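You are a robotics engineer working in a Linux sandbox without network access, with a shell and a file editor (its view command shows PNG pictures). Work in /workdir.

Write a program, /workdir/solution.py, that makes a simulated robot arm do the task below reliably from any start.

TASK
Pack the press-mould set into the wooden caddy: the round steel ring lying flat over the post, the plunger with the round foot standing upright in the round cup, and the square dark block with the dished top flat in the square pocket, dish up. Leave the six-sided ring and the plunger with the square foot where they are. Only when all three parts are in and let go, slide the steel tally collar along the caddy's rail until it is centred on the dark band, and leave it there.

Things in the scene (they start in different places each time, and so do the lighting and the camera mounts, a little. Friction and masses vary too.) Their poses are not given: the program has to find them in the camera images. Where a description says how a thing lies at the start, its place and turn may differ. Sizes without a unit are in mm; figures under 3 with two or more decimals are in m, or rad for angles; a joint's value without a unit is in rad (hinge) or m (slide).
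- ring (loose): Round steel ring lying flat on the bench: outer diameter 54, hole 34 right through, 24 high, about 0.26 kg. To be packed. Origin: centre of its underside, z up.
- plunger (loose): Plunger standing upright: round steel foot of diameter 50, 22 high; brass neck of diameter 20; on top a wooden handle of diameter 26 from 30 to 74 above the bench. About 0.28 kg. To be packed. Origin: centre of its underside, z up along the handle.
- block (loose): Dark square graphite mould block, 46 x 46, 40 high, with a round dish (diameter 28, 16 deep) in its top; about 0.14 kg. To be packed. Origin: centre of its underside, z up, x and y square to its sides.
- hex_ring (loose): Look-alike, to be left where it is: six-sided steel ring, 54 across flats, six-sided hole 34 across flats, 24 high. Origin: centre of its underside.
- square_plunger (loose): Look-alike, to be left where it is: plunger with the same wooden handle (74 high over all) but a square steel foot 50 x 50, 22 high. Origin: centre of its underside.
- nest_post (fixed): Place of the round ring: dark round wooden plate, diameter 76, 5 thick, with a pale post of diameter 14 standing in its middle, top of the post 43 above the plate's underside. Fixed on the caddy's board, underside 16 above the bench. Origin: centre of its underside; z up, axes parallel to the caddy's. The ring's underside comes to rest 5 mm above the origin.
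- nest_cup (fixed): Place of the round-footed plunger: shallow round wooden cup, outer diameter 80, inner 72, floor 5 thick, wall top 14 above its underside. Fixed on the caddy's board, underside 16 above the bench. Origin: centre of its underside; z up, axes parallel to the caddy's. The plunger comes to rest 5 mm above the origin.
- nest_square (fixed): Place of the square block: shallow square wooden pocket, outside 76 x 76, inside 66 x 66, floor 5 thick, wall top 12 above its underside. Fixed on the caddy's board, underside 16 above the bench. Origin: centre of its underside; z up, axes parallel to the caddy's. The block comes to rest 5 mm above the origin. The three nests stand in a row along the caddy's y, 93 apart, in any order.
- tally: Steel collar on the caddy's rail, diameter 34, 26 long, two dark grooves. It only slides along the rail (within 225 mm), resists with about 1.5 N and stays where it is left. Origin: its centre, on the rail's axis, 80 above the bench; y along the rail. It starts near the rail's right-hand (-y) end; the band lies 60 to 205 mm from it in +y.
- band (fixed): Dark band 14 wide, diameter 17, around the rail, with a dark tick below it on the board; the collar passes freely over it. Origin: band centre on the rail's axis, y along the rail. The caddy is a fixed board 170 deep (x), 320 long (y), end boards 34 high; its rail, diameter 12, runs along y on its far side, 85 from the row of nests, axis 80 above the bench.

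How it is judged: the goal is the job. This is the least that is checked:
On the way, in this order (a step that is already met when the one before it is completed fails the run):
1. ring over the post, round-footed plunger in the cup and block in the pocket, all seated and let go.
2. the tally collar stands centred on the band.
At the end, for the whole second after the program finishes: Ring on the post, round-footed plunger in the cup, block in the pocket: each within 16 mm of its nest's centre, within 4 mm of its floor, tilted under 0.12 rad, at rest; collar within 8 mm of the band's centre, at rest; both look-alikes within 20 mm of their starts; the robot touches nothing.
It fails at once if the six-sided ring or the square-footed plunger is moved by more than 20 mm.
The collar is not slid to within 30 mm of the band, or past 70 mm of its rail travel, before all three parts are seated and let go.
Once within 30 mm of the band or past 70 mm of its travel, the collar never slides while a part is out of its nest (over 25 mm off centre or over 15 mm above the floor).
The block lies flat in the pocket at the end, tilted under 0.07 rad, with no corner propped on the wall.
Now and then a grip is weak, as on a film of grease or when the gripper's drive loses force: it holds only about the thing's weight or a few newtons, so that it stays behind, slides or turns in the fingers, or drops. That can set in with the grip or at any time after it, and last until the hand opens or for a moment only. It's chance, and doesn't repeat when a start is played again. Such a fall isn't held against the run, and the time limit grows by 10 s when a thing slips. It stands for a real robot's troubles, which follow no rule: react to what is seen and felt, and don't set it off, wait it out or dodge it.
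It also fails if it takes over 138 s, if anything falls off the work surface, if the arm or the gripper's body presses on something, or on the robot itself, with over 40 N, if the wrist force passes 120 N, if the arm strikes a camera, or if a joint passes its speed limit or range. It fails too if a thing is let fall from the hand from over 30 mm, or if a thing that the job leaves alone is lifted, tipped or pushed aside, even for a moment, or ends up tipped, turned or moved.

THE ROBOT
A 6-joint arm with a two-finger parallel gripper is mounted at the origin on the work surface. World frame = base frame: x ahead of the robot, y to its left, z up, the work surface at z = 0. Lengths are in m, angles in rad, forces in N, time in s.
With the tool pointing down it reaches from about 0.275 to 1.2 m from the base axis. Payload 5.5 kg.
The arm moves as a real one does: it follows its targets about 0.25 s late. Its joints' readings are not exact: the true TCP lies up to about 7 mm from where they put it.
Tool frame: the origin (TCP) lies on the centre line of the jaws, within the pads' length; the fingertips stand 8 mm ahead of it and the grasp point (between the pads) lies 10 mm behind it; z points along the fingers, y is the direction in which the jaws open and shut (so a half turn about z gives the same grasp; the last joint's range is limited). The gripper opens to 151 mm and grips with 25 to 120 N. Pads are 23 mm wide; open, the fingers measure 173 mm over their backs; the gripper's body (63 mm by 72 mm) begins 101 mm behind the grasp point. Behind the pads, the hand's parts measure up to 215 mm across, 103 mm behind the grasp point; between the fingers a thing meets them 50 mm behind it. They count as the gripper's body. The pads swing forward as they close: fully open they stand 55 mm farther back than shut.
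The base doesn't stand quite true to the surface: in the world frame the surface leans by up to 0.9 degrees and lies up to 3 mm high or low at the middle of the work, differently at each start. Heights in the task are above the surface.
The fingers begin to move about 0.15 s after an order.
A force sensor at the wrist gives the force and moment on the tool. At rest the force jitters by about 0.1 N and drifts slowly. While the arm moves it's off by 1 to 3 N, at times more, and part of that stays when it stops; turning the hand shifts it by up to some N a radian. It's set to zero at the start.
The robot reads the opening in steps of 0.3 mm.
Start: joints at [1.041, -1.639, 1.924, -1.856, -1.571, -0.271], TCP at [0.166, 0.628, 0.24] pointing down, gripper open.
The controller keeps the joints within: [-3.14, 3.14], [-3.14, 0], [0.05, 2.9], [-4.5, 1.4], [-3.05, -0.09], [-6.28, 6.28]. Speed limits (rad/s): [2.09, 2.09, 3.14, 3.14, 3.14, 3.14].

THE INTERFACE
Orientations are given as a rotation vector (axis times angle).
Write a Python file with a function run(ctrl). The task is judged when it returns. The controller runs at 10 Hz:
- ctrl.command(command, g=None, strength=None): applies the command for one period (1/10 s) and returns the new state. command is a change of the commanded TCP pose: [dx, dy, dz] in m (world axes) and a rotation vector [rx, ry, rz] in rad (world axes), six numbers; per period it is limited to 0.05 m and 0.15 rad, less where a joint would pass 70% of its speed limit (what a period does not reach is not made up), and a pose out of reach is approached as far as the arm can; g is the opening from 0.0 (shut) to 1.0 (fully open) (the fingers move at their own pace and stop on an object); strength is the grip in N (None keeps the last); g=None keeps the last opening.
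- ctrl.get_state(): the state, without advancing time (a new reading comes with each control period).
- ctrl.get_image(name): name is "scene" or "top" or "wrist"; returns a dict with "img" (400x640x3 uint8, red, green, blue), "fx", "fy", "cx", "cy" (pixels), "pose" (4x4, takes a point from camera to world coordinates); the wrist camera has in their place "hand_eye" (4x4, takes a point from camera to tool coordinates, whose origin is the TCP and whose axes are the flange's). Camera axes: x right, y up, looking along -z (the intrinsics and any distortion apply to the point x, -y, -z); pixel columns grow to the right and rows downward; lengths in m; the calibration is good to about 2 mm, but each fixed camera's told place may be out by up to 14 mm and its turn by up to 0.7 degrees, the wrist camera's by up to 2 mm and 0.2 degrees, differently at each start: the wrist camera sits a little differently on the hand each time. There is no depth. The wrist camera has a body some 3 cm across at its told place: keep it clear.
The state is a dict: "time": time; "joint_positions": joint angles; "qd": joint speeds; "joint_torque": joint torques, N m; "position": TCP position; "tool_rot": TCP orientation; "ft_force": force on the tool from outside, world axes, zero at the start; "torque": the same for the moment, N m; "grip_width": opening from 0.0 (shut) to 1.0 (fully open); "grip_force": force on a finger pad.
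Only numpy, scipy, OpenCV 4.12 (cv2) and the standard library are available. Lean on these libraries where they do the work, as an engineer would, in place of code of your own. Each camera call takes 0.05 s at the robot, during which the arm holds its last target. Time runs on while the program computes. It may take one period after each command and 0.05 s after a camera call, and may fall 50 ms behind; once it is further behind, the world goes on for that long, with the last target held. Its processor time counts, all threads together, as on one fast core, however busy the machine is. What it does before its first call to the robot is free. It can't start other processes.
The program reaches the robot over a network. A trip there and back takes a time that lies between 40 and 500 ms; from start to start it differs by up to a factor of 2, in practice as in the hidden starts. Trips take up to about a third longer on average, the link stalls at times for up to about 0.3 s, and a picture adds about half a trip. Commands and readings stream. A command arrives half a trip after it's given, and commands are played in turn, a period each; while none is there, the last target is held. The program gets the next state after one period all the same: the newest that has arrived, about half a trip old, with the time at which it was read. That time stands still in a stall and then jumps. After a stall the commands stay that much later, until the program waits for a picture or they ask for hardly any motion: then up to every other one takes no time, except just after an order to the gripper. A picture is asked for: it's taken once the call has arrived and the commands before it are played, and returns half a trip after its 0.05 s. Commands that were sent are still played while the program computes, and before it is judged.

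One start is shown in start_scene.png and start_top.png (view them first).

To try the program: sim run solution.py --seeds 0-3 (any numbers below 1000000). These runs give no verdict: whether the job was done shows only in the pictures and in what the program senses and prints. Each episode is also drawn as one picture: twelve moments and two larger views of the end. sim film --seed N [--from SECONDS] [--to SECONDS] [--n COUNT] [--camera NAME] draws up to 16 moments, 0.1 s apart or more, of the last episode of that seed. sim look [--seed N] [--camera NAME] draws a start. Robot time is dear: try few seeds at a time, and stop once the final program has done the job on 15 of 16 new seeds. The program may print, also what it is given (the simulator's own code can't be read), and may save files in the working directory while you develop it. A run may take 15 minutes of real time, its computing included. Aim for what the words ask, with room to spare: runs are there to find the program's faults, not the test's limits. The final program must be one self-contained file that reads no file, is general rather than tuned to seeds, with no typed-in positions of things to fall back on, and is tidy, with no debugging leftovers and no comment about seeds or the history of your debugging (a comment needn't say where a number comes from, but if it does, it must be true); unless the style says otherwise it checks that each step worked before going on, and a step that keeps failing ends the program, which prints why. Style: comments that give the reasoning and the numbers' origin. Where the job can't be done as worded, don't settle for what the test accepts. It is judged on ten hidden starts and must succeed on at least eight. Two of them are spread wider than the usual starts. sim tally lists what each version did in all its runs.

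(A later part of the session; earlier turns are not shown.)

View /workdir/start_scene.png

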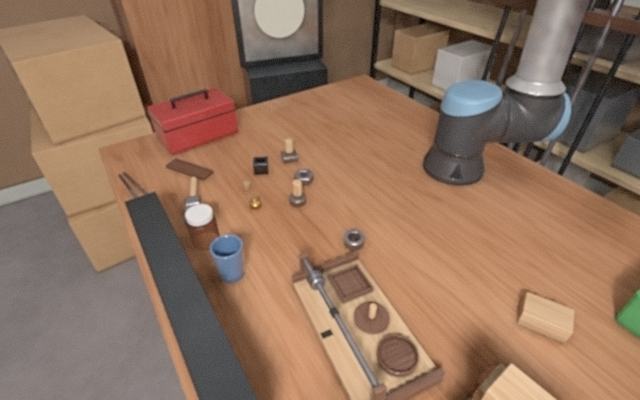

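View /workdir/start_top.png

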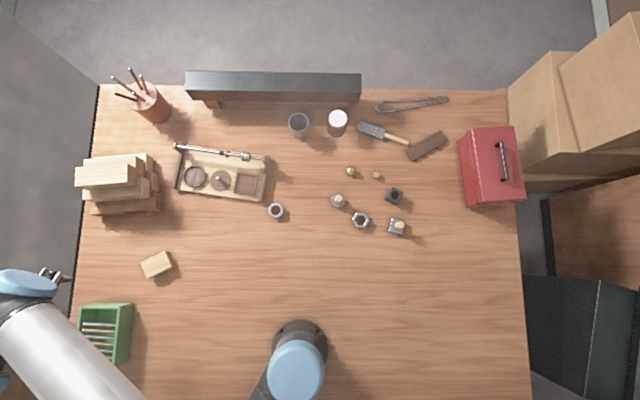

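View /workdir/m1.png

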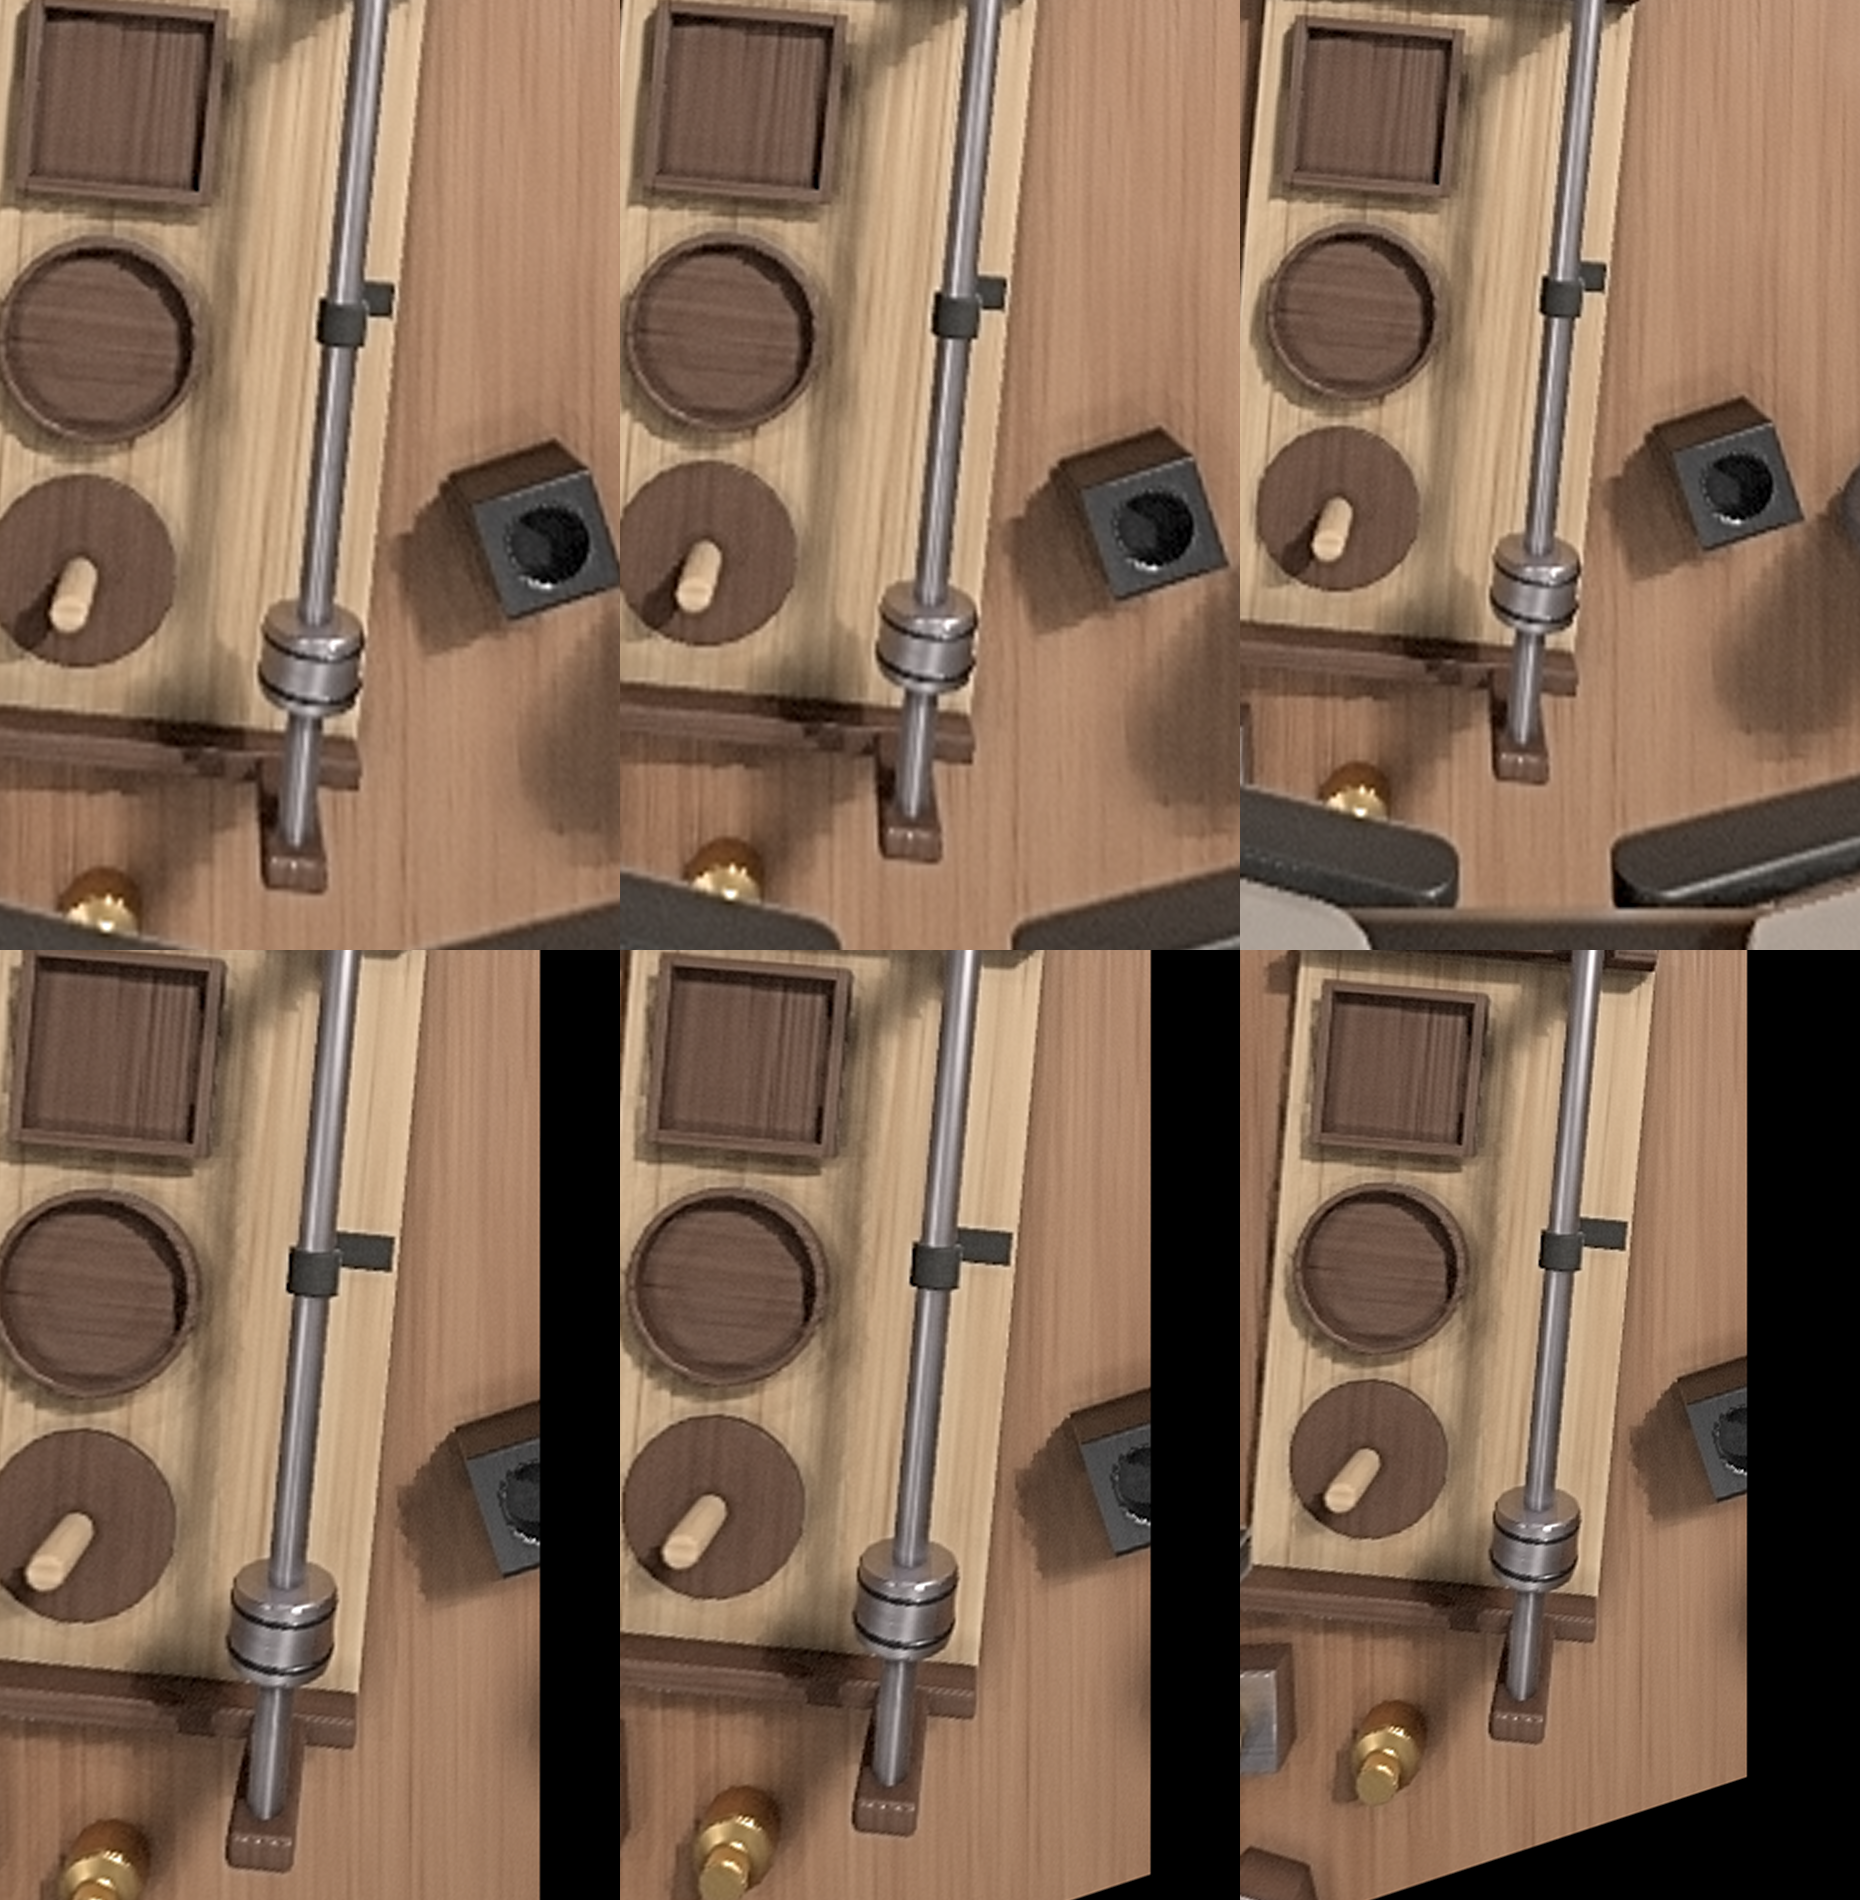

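```bash
cd /workdir; cat > dev/part1.py <<'E'
"""Pack the press-mould set into its caddy, then slide the tally collar onto the band.

Everything is measured with the wrist camera, because that camera shares the
hand's position error (up to 7 mm) and so cancels it.

1. Survey the bench and fit outline models to the caddy and to all five parts.
   The look-alikes get models too, so that each part is named by comparison.
2. Whatever else is not bare bench goes into a height map, which decides the
   direction of the jaws and the route of each carry.
3. For each part: look closely, grip, carry low and round other things, set it
   down by feel, and look whether it is seated. A lost part is found again.
4. Look at all three nests once more, then slide the collar and check it.

Lengths are in metres. "Task" marks a number from the task description,
"pictures" one that was measured in wrist pictures.
"""
from itertools import permutations, product
from typing import NamedTuple

import cv2
import numpy as np
from scipy import ndimage, sparse
from scipy.optimize import least_squares
from scipy.sparse.csgraph import dijkstra
from scipy.spatial.transform import Rotation

MM = 0.001
UP = np.array([0.0, 0.0, 1.0])


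class Failure(Exception):
    """A step failed in a way that ends the program."""


# ------------------------------------------------------------------ dimensions

class Shape(NamedTuple):
    sides: int              # of the outline; 0 is round
    radius: float           # across the flats, halved
    top: float              # height of the grey top face
    hole: float = 0.0       # radius of a hole right through
    dish: float = 0.0       # radius of a dish
    handle: bool = False


# All from the task.
SHAPES = {
    "ring": Shape(0, 27 * MM, 24 * MM, hole=17 * MM),
    "hex_ring": Shape(6, 27 * MM, 24 * MM, hole=17 * MM),
    "plunger": Shape(0, 25 * MM, 22 * MM, handle=True),
    "square_plunger": Shape(4, 25 * MM, 22 * MM, handle=True),
    "block": Shape(4, 23 * MM, 40 * MM, dish=14 * MM),
}
HANDLE_RADIUS, HANDLE_FOOT, HANDLE_TOP = 13 * MM, 30 * MM, 74 * MM

# The caddy's frame lies on the bench under the middle nest, x towards the rail.
BOARD_TOP, NEST_FLOOR, NEST_PITCH = 16 * MM, 21 * MM, 93 * MM          # task
POST_RADIUS, POST_TOP, END_BOARD_TOP = 7 * MM, 59 * MM, 34 * MM        # task
RAIL_X, RAIL_Z, RAIL_RADIUS = 85 * MM, 80 * MM, 6 * MM                 # task
COLLAR_RADIUS, BAND_WIDTH, HALF_LENGTH = 17 * MM, 14 * MM, 160 * MM    # task
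BOARD_X = (-50 * MM, 120 * MM)      # pictures
END_BOARD_Y = 150 * MM              # pictures: inner face
GROOVE_Y = 7 * MM                   # pictures: from the collar's centre
TICK_X = (100 * MM, 112 * MM)       # pictures: the tick's middle stretch
NESTS = {                           # task: outside of each part's nest
    "ring": Shape(0, 38 * MM, 21 * MM),
    "plunger": Shape(0, 40 * MM, 30 * MM),
    "block": Shape(4, 38 * MM, 28 * MM),
}

FULL_OPENING = 151 * MM             # task
LINK = 80 * MM                      # gives the task's 55 mm swing of the pads


def tip_reach(opening):
    """How far the fingertips stand ahead of the TCP: 8 mm shut, less when open."""
    return 8 * MM - LINK + np.sqrt(LINK ** 2 - (opening / 2) ** 2)


def finger_boxes(opening):
    """One finger as (half width, inner y, outer y, height above the tip).

    Pad size from the task; the carrier and the links' knuckle from pictures.
    """
    face = opening / 2
    return [(11.5 * MM, face, face + 11 * MM, 0.0),
            (15 * MM, face, face + 18 * MM, 33 * MM),
            (20 * MM, face, face + 33 * MM, 50 * MM)]


# -------------------------------------------------------------------- geometry

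def make_pose(position, rotation):
    pose = np.eye(4)
    pose[:3, :3], pose[:3, 3] = rotation.as_matrix(), position
    return pose


def upright(position, yaw=0.0):
    return make_pose(position, Rotation.from_euler("z", yaw))


def transform(pose, points):
    return np.asarray(points, float) @ pose[:3, :3].T + pose[:3, 3]


def yaw_of(pose):
    return np.arctan2(pose[1, 0], pose[0, 0])


def tilt_of(pose):
    return np.arccos(np.clip(pose[2, 2], -1, 1))


def wrap(angle, period):
    return (angle + period / 2) % period - period / 2


class Grid:
    """Square cells over the bench within reach; arrays are indexed [x, y]."""
    LOW, HIGH = np.array([0.25, -0.70]), np.array([0.95, 0.60])

    def __init__(self, cell):
        self.cell = cell
        self.shape = tuple(np.round((self.HIGH - self.LOW) / cell).astype(int))

    def index(self, points):
        return (np.asarray(points)[..., :2] - self.LOW) / self.cell

    def place(self, index):
        return self.LOW + np.asarray(index) * self.cell

    def points(self):
        return self.place(np.moveaxis(np.indices(self.shape), 0, -1))

    def read(self, array, points):
        index = np.moveaxis(self.index(points), -1, 0)
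        return ndimage.map_coordinates(array, index, order=1, mode="nearest")


# ---------------------------------------------------------------------- camera

class View:
    """A wrist picture as three channels that are 0 on bare bench, NaN on the hand.

    Colour ratios ignore shadows. In pictures, steel and graphite tops have a
    log blue/red 0.45 above the bench's ("grey"), and the caddy's board has a
    log green excess 0.06 above it ("pale"); each is scaled to 1. "light" is
    the log brightness.
    """

    def __init__(self, shot, tool, opening):
        camera = tool @ shot["hand_eye"]
        self.eye = camera[:3, 3]
        lens = np.array([[shot["fx"], 0, shot["cx"]], [0, shot["fy"], shot["cy"]], [0, 0, 1]])
        self.matrix = lens @ np.diag([1, -1, -1]) @ np.linalg.inv(camera)[:3]
        # The offset keeps the noise of nearly black pixels out of the ratios.
        logs = cv2.GaussianBlur(np.log(shot["img"].astype(np.float32) + 8), (0, 0), 0.8)
        red, green, blue = cv2.split(logs)
        self.channels = {"grey": (blue - red) / 0.45,
                         "pale": (green - 0.55 * red - 0.45 * blue) / 0.06,
                         "light": green}
        hand = self._hand_mask(tool, opening, red.shape)
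        for image in self.channels.values():
            image -= np.median(image[::4, ::4][~hand[::4, ::4]])
            image[hand] = np.nan

    def _hand_mask(self, tool, opening, shape):
        """Cover each finger, from its tip back to the body, with 5 px to spare."""
        mask = np.zeros(shape, np.uint8)
        tip = tip_reach(opening)
        # Pictures: the links turn in the body 110 to 150 mm behind the TCP.
        root = list(product((-20 * MM, 20 * MM), (0, 36 * MM), (-110 * MM, -150 * MM)))
        pad, carrier, knuckle = [list(product((-x, x), (inner, outer), (tip - height,)))
                                 for x, inner, outer, height in finger_boxes(opening)]
        for side, corners in product((1, -1), (pad + carrier, carrier + knuckle + root)):
            pixels = self.project(transform(tool, np.multiply(corners, (1, side, 1))))
            cv2.fillConvexPoly(mask, cv2.convexHull(pixels.astype(np.int32)), 1)
        mask[int(0.78 * shape[0]):] = 1         # pictures: the body fills the rest
        return cv2.dilate(mask, np.ones((11, 11), np.uint8)) > 0

    def project(self, points):
        image = points @ self.matrix[:, :3].T + self.matrix[:, 3]
        return (image[..., :2] / image[..., 2:]).astype(np.float32)

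    def sample(self, channel, points):
        """The channel at a 2-D array of world points; NaN where it is not seen."""
        return cv2.remap(self.channels[channel], self.project(points), None,
                         cv2.INTER_LINEAR, borderValue=np.nan)

    def flatten(self, channel, grid, plane):
        """The channel laid on the plane z = plane . (x, y, 1), as a grid array."""
        to_xy = np.array([[0, grid.cell, grid.LOW[0]], [grid.cell, 0, grid.LOW[1]], [0, 0, 1]])
        to_world = np.array([[1, 0, 0], [0, 1, 0], plane, [0, 0, 1]])
        return cv2.warpPerspective(self.channels[channel], self.matrix @ to_world @ to_xy,
                                   grid.shape[::-1], borderValue=np.nan,
                                   flags=cv2.INTER_LINEAR | cv2.WARP_INVERSE_MAP)


def mean_seen(values, axis=0):
    """Mean over the values that are not NaN; 0, bare bench, where there is none."""
    values = np.asarray(values)
    return np.nansum(values, axis) / np.maximum(np.isfinite(values).sum(axis), 1)


def mosaic(views, channel, grid, plane):
    layers = [np.clip(view.flatten(channel, grid, plane), -0.2, 1) for view in views]
    return mean_seen(layers).astype(np.float32)


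# -------------------------------------------------------------- outline models

class Edge(NamedTuple):
    """Points on an outline, where a channel falls along the given normals."""
    channel: str
    points: np.ndarray
    normals: np.ndarray
    tangents: np.ndarray

    def only(self, keep):
        return Edge(self.channel, *(array[keep] for array in self[1:]))

    def flipped(self):
        return self._replace(normals=-self.normals)


def rim(channel, sides, radius, z, y=0.0, count=48):
    """A level circle or regular polygon, with a flat facing x."""
    angle = (np.arange(count) + 0.5) * 2 * np.pi / count
    facing = angle - wrap(angle, 2 * np.pi / sides) if sides else angle
    ray, normals = (np.column_stack([np.cos(a), np.sin(a), 0 * a]) for a in (angle, facing))
    points = ray * (radius / np.cos(angle - facing))[:, None] + (0, y, z)
    return Edge(channel, points, normals, np.cross(UP, normals))


def line(channel, start, end, normal, count):
    along = np.subtract(end, start) / np.linalg.norm(np.subtract(end, start))
    return Edge(channel, np.linspace(start, end, count),
                np.tile(normal, (count, 1)), np.tile(along, (count, 1)))


def rod(channel, start, end, radius, eye, count):
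    """The two sides of a cylinder as the eye sees them."""
    side = np.cross(np.subtract(end, start), eye - start)
    side /= np.linalg.norm(side)
    return [line(channel, start + n * radius, end + n * radius, n, count) for n in (side, -side)]


def faces(edge, eye):
    return np.sum((eye - edge.points) * edge.normals, axis=1) > 0


def off_axis(points, eye, z):
    """Distance from the z axis at which the sight lines to points pass height z."""
    share = (z - points[:, 2:]) / (eye[2] - points[:, 2:])
    return np.linalg.norm((points + share * (eye - points))[:, :2], axis=1)


def part_outline(shape):
    """Only the top face is modelled: the polished sides mirror the bench."""
    top = [rim("grey", shape.sides, shape.radius, shape.top)]
    if shape.hole:
        top.append(rim("grey", shape.sides, shape.hole, shape.top, count=36).flipped())
    if shape.dish:
        top.append(rim("light", 0, shape.dish, shape.top, count=20).flipped())

    def outline(eye):
        if not shape.handle:
            return top
        clear = np.min([off_axis(top[0].points, eye, z)
                        for z in np.linspace(HANDLE_FOOT, HANDLE_TOP, 5)], axis=0)
        edges = [top[0].only(clear > HANDLE_RADIUS + 2 * MM)]
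        cap = rim("pale", 0, HANDLE_RADIUS, HANDLE_TOP, count=24)
        sides = rod("pale", UP * (HANDLE_FOOT + 4 * MM), UP * HANDLE_TOP, HANDLE_RADIUS, eye, 8)
        # The handle is pale against the bench, but shows against the foot by not being grey.
        for edge in [cap.only(~faces(cap, eye))] + sides:
            behind = off_axis(edge.points, eye, shape.top)
            edges += [edge.only(behind > 1.2 * shape.radius + 2 * MM),
                      edge.only(behind < shape.radius - 2 * MM).flipped()._replace(channel="grey")]
        return edges
    return outline


def caddy_outline(order):
    """Board, rail and the nests, whose parts `order` names from -y to +y."""
    fixed = [line("pale", (x, -0.14, BOARD_TOP), (x, 0.14, BOARD_TOP), (np.sign(x), 0, 0), 24)
             for x in BOARD_X]

    def outline(eye):
        edges = fixed + rod("grey", np.array([RAIL_X, -0.07, RAIL_Z]),
                            np.array([RAIL_X, 0.13, RAIL_Z]), RAIL_RADIUS, eye, 20)
        for slot, name in enumerate(order):
            nest, y = NESTS[name], (slot - 1) * NEST_PITCH
            # A dark nest ends at its foot on the near side and at its rim on the far side.
            foot, brim = (rim("pale", nest.sides, nest.radius, z, y) for z in (BOARD_TOP, nest.top))
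            edges += [foot.only(faces(foot, eye)).flipped(), brim.only(~faces(brim, eye)).flipped()]
            if name == "ring":
                edges += rod("pale", np.array([0, y, NEST_FLOOR + 8 * MM]),
                             np.array([0, y, POST_TOP]), POST_RADIUS, eye, 10)
        return edges
    return outline


# --------------------------------------------------------------- model fitting

# Which of (x, y, z, turn about x, y, z) a fit may change. One view cannot tell height.
SLIDE, STAND, TUMBLE = [0, 1, 5], [0, 1, 2, 5], [0, 1, 2, 3, 4, 5]


class Fit(NamedTuple):
    pose: np.ndarray
    score: float            # share of the visible outline that lies on an edge


def find_edges(outline, pose, views, reach):
    """Search along each outline normal for the steepest fall of its channel.

    Returns the offsets, their strengths (0 to 1), and the offsets' derivatives
    with respect to a small shift and turn of the model.
    """
    pitch = 0.5 * MM
    steps = np.arange(-reach - 1.5 * MM, reach + 1.6 * MM, pitch)
    offsets, strengths, slopes = [np.empty(0)], [np.empty(0)], [np.empty((0, 6))]
    for view in views:
        edges = [e for e in outline(transform(np.linalg.inv(pose), view.eye)) if len(e.points)]
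        arms, normals, tangents = (np.vstack([e[k] for e in edges]) @ pose[:3, :3].T
                                   for k in (1, 2, 3))
        points = arms + pose[:3, 3]
        probes = points[:, None] + steps[:, None] * normals[:, None]
        channels = np.repeat([e.channel for e in edges], [len(e.points) for e in edges])
        profile = np.empty(probes.shape[:2], np.float32)
        for channel in {e.channel for e in edges}:
            profile[channels == channel] = view.sample(channel, probes[channels == channel])
        seen = np.isfinite(profile).all(axis=1)
        # The fall is taken over 3 mm, about the blur of an edge.
        fall = profile[seen, :-6] - profile[seen, 6:]
        peak = fall.max(axis=1, initial=1e-6)
        near = np.abs(np.arange(fall.shape[1]) - fall.argmax(axis=1)[:, None]) <= 3
        weight = near * np.maximum(fall - 0.6 * peak[:, None], 1e-9)
        offsets.append(weight @ steps[3:-3] / weight.sum(axis=1))
        strengths.append(np.minimum(peak / 0.35, 1))
        # An edge point only fixes the plane through the eye and the outline's tangent.
        across = np.cross(tangents[seen], points[seen] - view.eye)
        across /= np.sum(across * normals[seen], axis=1, keepdims=True)
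        slopes.append(np.hstack([across, np.cross(arms[seen], across)]))
    return np.concatenate(offsets), np.concatenate(strengths), np.vstack(slopes)


def fit(outline, pose, views, free, reaches=(8 * MM, 4 * MM, 3 * MM)):
    """Move a model onto its edges in the views, searching ever more narrowly."""
    pose, score = pose.copy(), 0.0
    for reach in reaches:
        offsets, strengths, slopes = find_edges(outline, pose, views, reach)
        if strengths.sum() < 15:
            return Fit(pose, 0.0)
        # Unknowns in mm and in 1/30 rad, which moves a part's edge about 1 mm.
        # A last one takes up the widening of all edges by blur. Light damping
        # holds what the edges do not fix, such as the turn of a round part.
        units = np.array([MM, MM, MM, 1 / 30, 1 / 30, 1 / 30])
        design = np.column_stack([(slopes * units / MM)[:, free], np.ones(len(offsets))])
        damping = np.diag([0.15] * len(free) + [3.0])
        system = np.vstack([design * strengths[:, None] ** 2, damping])
        target = np.append(offsets / MM * strengths ** 2, np.zeros(len(damping)))
        solution = least_squares(lambda x: system @ x - target, np.zeros(len(damping)),
                                 jac=lambda x: system, loss="cauchy", f_scale=reach / MM / 4,
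                                 xtol=0.02, ftol=0.002).x
        change = np.zeros(6)
        change[free] = solution[:-1] * units[free]
        pose[:3, 3] += change[:3]
        pose[:3, :3] = Rotation.from_rotvec(change[3:]).as_matrix() @ pose[:3, :3]
        miss = offsets / MM - design @ solution
        score = np.mean(strengths * np.exp(-0.5 * miss ** 2))      # 1 mm is about a pixel
    return Fit(pose, score)


def fit_part(name, position, views, free):
    """Fit a part of unknown turn, starting from an upright guess of its place."""
    shape = SHAPES[name]
    pose = fit(part_outline(shape._replace(sides=0)), upright(position), views,
               [k for k in free if k < 3], (12 * MM, 7 * MM)).pose
    if shape.sides:
        # Corners show as a harmonic of the greyness on a circle just outside the flats.
        circle = rim("grey", 0, 1.1 * shape.radius, shape.top).points
        grey = mean_seen([v.sample("grey", transform(pose, circle)[None])[0] for v in views])
        turns = np.exp(1j * shape.sides * np.arctan2(circle[:, 1], circle[:, 0]))
        pose = upright(pose[:3, 3], np.angle(-grey @ turns) / shape.sides)
    return fit(part_outline(shape), pose, views, free, (5 * MM, 3 * MM, 3 * MM))


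def find_parts(views, plane, free=STAND):
    """Fit all five shapes to every grey patch of about a part's size.

    Returns {name: [Fit, ...]}, best first, each patch under the name that fits it best.
    """
    grid = Grid(3 * MM)
    grey = mosaic(views, "grey", grid, plane + (0, 0, 28 * MM))
    radius = np.hypot(*np.mgrid[-14:15, -14:15]) * grid.cell
    inside, outside = (radius > 14 * MM) & (radius < 25 * MM), (radius > 33 * MM) & (radius < 42 * MM)
    response = cv2.filter2D(grey, -1, inside / inside.sum() - outside / outside.sum())
    peaks = np.argwhere((response == ndimage.maximum_filter(response, 17)) & (response > 0.3))
    found = {name: [] for name in SHAPES}
    for peak in sorted(peaks, key=lambda p: -response[tuple(p)])[:10]:
        position = np.append(grid.place(peak), plane @ np.append(grid.place(peak), 1))
        near = best_views(views, position)
        if not near:
            continue
        fits = {name: fit_part(name, position, near, free) for name in SHAPES}
        name = max(fits, key=lambda n: fits[n].score)
        found[name].append(fits[name])
    return {name: sorted(fits, key=lambda f: -f.score) for name, fits in found.items()}


def best_views(views, position, count=3):
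    """The nearest views that show a part at this position, and its surroundings."""
    around = rim("grey", 0, 32 * MM, 30 * MM, count=12).points[None] + position
    clear = [v for v in views if np.isfinite(v.sample("grey", around)).mean() > 0.7]
    return sorted(clear, key=lambda v: np.linalg.norm(v.eye - position))[:count]


def find_caddy(views):
    """Match the pale board with its three dark nests; returns (Fit, nest order)."""
    grid = Grid(5 * MM)
    pale = mosaic(views, "pale", grid, (0, 0, NEST_FLOOR))
    half = 38                                   # cells: the caddy and a border of bench
    padded = np.pad(pale, half)
    cells = np.moveaxis(np.mgrid[-half:half + 1, -half:half + 1], 0, -1) * grid.cell
    matches = []
    for yaw in np.radians(np.arange(-60, 61, 4)):       # the rail is on the far side
        x, y = np.moveaxis(cells @ upright((0, 0, 0), yaw)[:2, :2], -1, 0)
        board = (x > BOARD_X[0]) & (x < BOARD_X[1]) & (np.abs(y) < END_BOARD_Y)
        board &= np.hypot(x, wrap(y, NEST_PITCH)) > 40 * MM
        match = cv2.matchTemplate(padded, board.astype(np.float32), cv2.TM_CCOEFF)
        _, value, _, (column, row) = cv2.minMaxLoc(match)
        matches.append((value, yaw, grid.place((row, column))))
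    _, yaw, place = max(matches, key=lambda m: m[0])
    pose = upright((*place, 0), yaw)
    views = sorted(views, key=lambda v: np.linalg.norm(v.eye - pose[:3, 3]))[:4]
    # Any order of the nests is good enough to settle the pose before they are told apart.
    pose = fit(caddy_outline(list(NESTS)), pose, views, STAND, (12 * MM, 8 * MM, 5 * MM)).pose
    order = max(permutations(NESTS),
                key=lambda o: fit(caddy_outline(o), pose, views, STAND, (4 * MM,)).score)
    return fit(caddy_outline(order), pose, views, TUMBLE, (4 * MM, 3 * MM)), order
E
cat > dev/t1.py <<'E'
import sys,pickle,time; sys.path.insert(0,'dev')
from part1 import *
cv2.setNumThreads(1)
np.set_printoptions(precision=4,suppress=True,linewidth=160)
def load(f):
    o=pickle.load(open(f,'rb'))
    o=[x for x in o if x[0]=='wrist']
    return [View(sh,make_pose(s['position'],Rotation.from_rotvec(s['tool_rot'])),s['grip_width']*FULL_OPENING) for n,sh,s in o],[x[1]['img'] for x in o]
def draw(im,v,outline,pose,c=(0,255,0),k=2):
    for e in outline(transform(np.linalg.inv(pose),v.eye)):
        for p in v.project(transform(pose,e.points)):
            if abs(p).max()<2000: cv2.circle(im,(int((p[0]+.5)*k),int((p[1]+.5)*k)),1,c,-1)
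if __name__=='__main__':
  for k in range(1,7):
    t=time.process_time();V,I=load(f'data/s{k}.pkl'); t0=time.process_time()
    c,order=find_caddy(V[:6]); t1=time.process_time()
    F=find_parts(V[:6],np.array([0,0,c.pose[2,3]])); t2=time.process_time()
    print(k,c.pose[:3,3],c.pose[:3,2],yaw_of(c.pose),c.score,order,t0-t,t1-t0,t2-t1)
    for n,fs in F.items():
        print('  ',n,[(f.pose[:3,3],round(float(f.score),2)) for f in fs])
        if fs: print('        ',{m:round(float(fit_part(m,fs[0].pose[:3,3],best_views(V[:6],fs[0].pose[:3,3]),STAND).score),2) for m in SHAPES})
    if k==5:
        out=[]
        for j in (1,3,6,7):
            im=I[j][:,:,::-1].copy(); im[np.isnan(V[j].channels['grey'])]//=2
            im=cv2.resize(im,None,fx=2,fy=2,interpolation=cv2.INTER_CUBIC)
            draw(im,V[j],caddy_outline(order),c.pose)
            for n,fs in F.items():
                if fs: draw(im,V[j],part_outline(SHAPES[n]),fs[0].pose,(0,0,255))
            out.append(im[:660])
        cv2.imwrite('m1.png',np.vstack([np.hstack(out[:2]),np.hstack(out[2:])]))
E
OMP_NUM_THREADS=1 python3 dev/t1.py
```

View /workdir/m1.png

```text
1 [0.3809 0.2475 0.0007] [ 0.0054 -0.0103  0.9999] 0.1657294137790189 0.639112711111401 ('plunger', 'block', 'ring') 0.05713741499999997 0.08636858000000003 0.33396005500000003
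   ring [(array([0.4726, 0.0012, 0.0008]), 0.85)]
         {'ring': 0.85, 'hex_ring': 0.59, 'plunger': 0.78, 'square_plunger': 0.38, 'block': 0.35}
   hex_ring [(array([ 0.5001, -0.1841,  0.0025]), 0.9)]
         {'ring': 0.61, 'hex_ring': 0.9, 'plunger': 0.71, 'square_plunger': 0.5, 'block': 0.29}
   plunger [(array([ 0.5558, -0.3897,  0.001 ]), 0.8)]
         {'ring': 0.52, 'hex_ring': 0.44, 'plunger': 0.8, 'square_plunger': 0.52, 'block': 0.32}
   square_plunger [(array([ 0.4084, -0.0716,  0.0007]), 0.85), (array([ 0.7876, -0.1245, -0.005 ]), 0.28)]
         {'ring': 0.42, 'hex_ring': 0.29, 'plunger': 0.54, 'square_plunger': 0.85, 'block': 0.6}
   block [(array([ 0.5939, -0.2072,  0.0014]), 0.86), (array([0.6695, 0.0562, 0.2169]), 0.68), (array([ 0.7516, -0.2802, -0.0181]), 0.44), (array([ 0.7929, -0.2324, -0.0245]), 0.37)]
         {'ring': 0.28, 'hex_ring': 0.27, 'plunger': 0.39, 'square_plunger': 0.66, 'block': 0.86}
2 [ 0.481   0.2193 -0.0009] [ 0.0882 -0.0005  0.9961] -0.16722031116107242 0.6017031099054022 ('block', 'plunger', 'ring') 0.053987412999999984 0.08571737899999987 0.310217728
   ring [(array([ 0.4105, -0.2717, -0.0025]), 0.86), (array([ 0.946 , -0.619 , -0.0009]), 0.0)]
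         {'ring': 0.86, 'hex_ring': 0.49, 'plunger': 0.75, 'square_plunger': 0.39, 'block': 0.34}
   hex_ring [(array([ 0.4652, -0.0206, -0.001 ]), 0.93)]
         {'ring': 0.73, 'hex_ring': 0.93, 'plunger': 0.53, 'square_plunger': 0.41, 'block': 0.59}
   plunger [(array([ 0.5015, -0.3456, -0.0208]), 0.91), (array([ 0.8038, -0.13  ,  0.0024]), 0.27)]
         {'ring': 0.5, 'hex_ring': 0.42, 'plunger': 0.81, 'square_plunger': 0.53, 'block': 0.29}
   square_plunger [(array([ 0.3617, -0.4214, -0.004 ]), 0.8)]
         {'ring': 0.49, 'hex_ring': 0.41, 'plunger': 0.56, 'square_plunger': 0.8, 'block': 0.62}
   block [(array([ 0.6556, -0.0222, -0.0033]), 0.76), (array([ 0.7818, -0.23  , -0.0213]), 0.46), (array([ 0.762 , -0.2878,  0.0026]), 0.45), (array([0.6954, 0.0565, 0.1689]), 0.39)]
         {'ring': 0.28, 'hex_ring': 0.33, 'plunger': 0.31, 'square_plunger': 0.62, 'block': 0.75}
3 [ 0.3724  0.2985 -0.0028] [-0.041   0.0165  0.999 ] 0.03626902707540005 0.6573917936694491 ('block', 'ring', 'plunger') 0.03418581799999987 0.08605843000000002 0.3768497650000002
   ring [(array([ 0.5048, -0.2636, -0.0012]), 0.82)]
         {'ring': 0.82, 'hex_ring': 0.54, 'plunger': 0.68, 'square_plunger': 0.36, 'block': 0.31}
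   hex_ring [(array([ 0.5123, -0.177 , -0.0006]), 0.93)]
         {'ring': 0.72, 'hex_ring': 0.93, 'plunger': 0.59, 'square_plunger': 0.46, 'block': 0.58}
   plunger [(array([ 0.5884, -0.3172,  0.0019]), 0.77), (array([0.7686, 0.0209, 0.0061]), 0.41), (array([ 0.8011, -0.0845,  0.0439]), 0.35)]
         {'ring': 0.51, 'hex_ring': 0.4, 'plunger': 0.77, 'square_plunger': 0.49, 'block': 0.32}
   square_plunger [(array([ 0.462 , -0.0483, -0.0017]), 0.84)]
         {'ring': 0.42, 'hex_ring': 0.38, 'plunger': 0.58, 'square_plunger': 0.84, 'block': 0.63}
   block [(array([ 0.6951, -0.1411,  0.0028]), 0.82), (array([ 0.7605, -0.2179, -0.0226]), 0.49), (array([ 0.7434, -0.2771, -0.0142]), 0.43), (array([0.751 , 0.0344, 0.1151]), 0.4)]
         {'ring': 0.34, 'hex_ring': 0.33, 'plunger': 0.31, 'square_plunger': 0.67, 'block': 0.82}
4 [ 0.4452  0.3067 -0.0011] [0.0799 0.0495 0.9956] -0.16973901371036007 0.5382808273530147 ('plunger', 'block', 'ring') 0.025327690999999763 0.08790316100000028 0.3779659569999998
   ring [(array([ 0.5858, -0.2096,  0.0025]), 0.86)]
         {'ring': 0.86, 'hex_ring': 0.49, 'plunger': 0.7, 'square_plunger': 0.38, 'block': 0.31}
   hex_ring [(array([ 0.4848, -0.3831,  0.0056]), 0.94), (array([ 0.7817, -0.0369,  0.0573]), 0.28)]
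         {'ring': 0.63, 'hex_ring': 0.94, 'plunger': 0.63, 'square_plunger': 0.3, 'block': 0.25}
   plunger [(array([ 0.5757, -0.1209,  0.0027]), 0.8), (array([ 0.7682, -0.0345, -0.017 ]), 0.37)]
         {'ring': 0.55, 'hex_ring': 0.45, 'plunger': 0.81, 'square_plunger': 0.56, 'block': 0.3}
   square_plunger [(array([ 0.4351, -0.0285,  0.0008]), 0.84), (array([ 0.7992, -0.1558, -0.0089]), 0.35)]
         {'ring': 0.49, 'hex_ring': 0.45, 'plunger': 0.59, 'square_plunger': 0.84, 'block': 0.65}
   block [(array([0.72  , 0.0513, 0.0021]), 0.74), (array([ 0.7342, -0.2236, -0.024 ]), 0.49), (array([ 0.7142, -0.2826, -0.0149]), 0.46)]
         {'ring': 0.29, 'hex_ring': 0.29, 'plunger': 0.3, 'square_plunger': 0.57, 'block': 0.74}
5 [ 0.5188  0.1556 -0.0003] [ 0.0083 -0.0133  0.9999] -0.07527631541750594 0.5982354329500167 ('ring', 'plunger', 'block') 0.025600858999999865 0.08768273100000012 0.3207948799999998
   ring [(array([ 0.6386, -0.2123, -0.002 ]), 0.88), (array([0.8198, 0.0423, 0.0199]), 0.25), (array([ 0.946 , -0.619 , -0.0003]), 0.0)]
         {'ring': 0.88, 'hex_ring': 0.51, 'plunger': 0.74, 'square_plunger': 0.38, 'block': 0.3}
   hex_ring [(array([ 0.4536, -0.173 , -0.0016]), 0.96)]
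         {'ring': 0.73, 'hex_ring': 0.96, 'plunger': 0.56, 'square_plunger': 0.41, 'block': 0.59}
   plunger [(array([ 0.5437, -0.4472, -0.0037]), 0.75)]
         {'ring': 0.54, 'hex_ring': 0.45, 'plunger': 0.75, 'square_plunger': 0.5, 'block': 0.3}
   square_plunger [(array([ 0.4449, -0.0636, -0.0013]), 0.85), (array([ 0.7911, -0.1499, -0.0044]), 0.4)]
         {'ring': 0.25, 'hex_ring': 0.22, 'plunger': 0.55, 'square_plunger': 0.85, 'block': 0.63}
   block [(array([0.691 , 0.0819, 0.0006]), 0.73), (array([ 0.7671, -0.2829,  0.0155]), 0.52), (array([ 0.8125, -0.2304, -0.0238]), 0.44)]
         {'ring': 0.33, 'hex_ring': 0.3, 'plunger': 0.35, 'square_plunger': 0.6, 'block': 0.73}
6 [0.492  0.1508 0.0036] [0.0553 0.0037 0.9985] -0.051292126811718866 0.47020054931116 ('block', 'plunger', 'ring') 0.04238266100000043 0.08661224999999995 0.34104207200000003
   ring [(array([ 0.7017, -0.1796, -0.0022]), 0.91)]
         {'ring': 0.9, 'hex_ring': 0.67, 'plunger': 0.66, 'square_plunger': 0.33, 'block': 0.64}
   hex_ring [(array([0.6982, 0.0671, 0.0052]), 0.91)]
         {'ring': 0.64, 'hex_ring': 0.9, 'plunger': 0.63, 'square_plunger': 0.44, 'block': 0.31}
   plunger [(array([ 0.592 , -0.1101,  0.0041]), 0.86), (array([ 0.7681, -0.0135, -0.0122]), 0.5), (array([ 0.8314, -0.134 , -0.0051]), 0.36)]
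         {'ring': 0.56, 'hex_ring': 0.46, 'plunger': 0.86, 'square_plunger': 0.55, 'block': 0.32}
   square_plunger [(array([ 0.4682, -0.3253,  0.0036]), 0.89), (array([ 0.8169, -0.0173, -0.0058]), 0.32)]
         {'ring': 0.48, 'hex_ring': 0.43, 'plunger': 0.56, 'square_plunger': 0.89, 'block': 0.65}
   block [(array([ 0.4483, -0.1014,  0.0029]), 0.78), (array([ 0.7432, -0.2821, -0.0145]), 0.44), (array([ 0.7747, -0.2317, -0.0206]), 0.44)]
         {'ring': 0.38, 'hex_ring': 0.34, 'plunger': 0.29, 'square_plunger': 0.58, 'block': 0.79}
```

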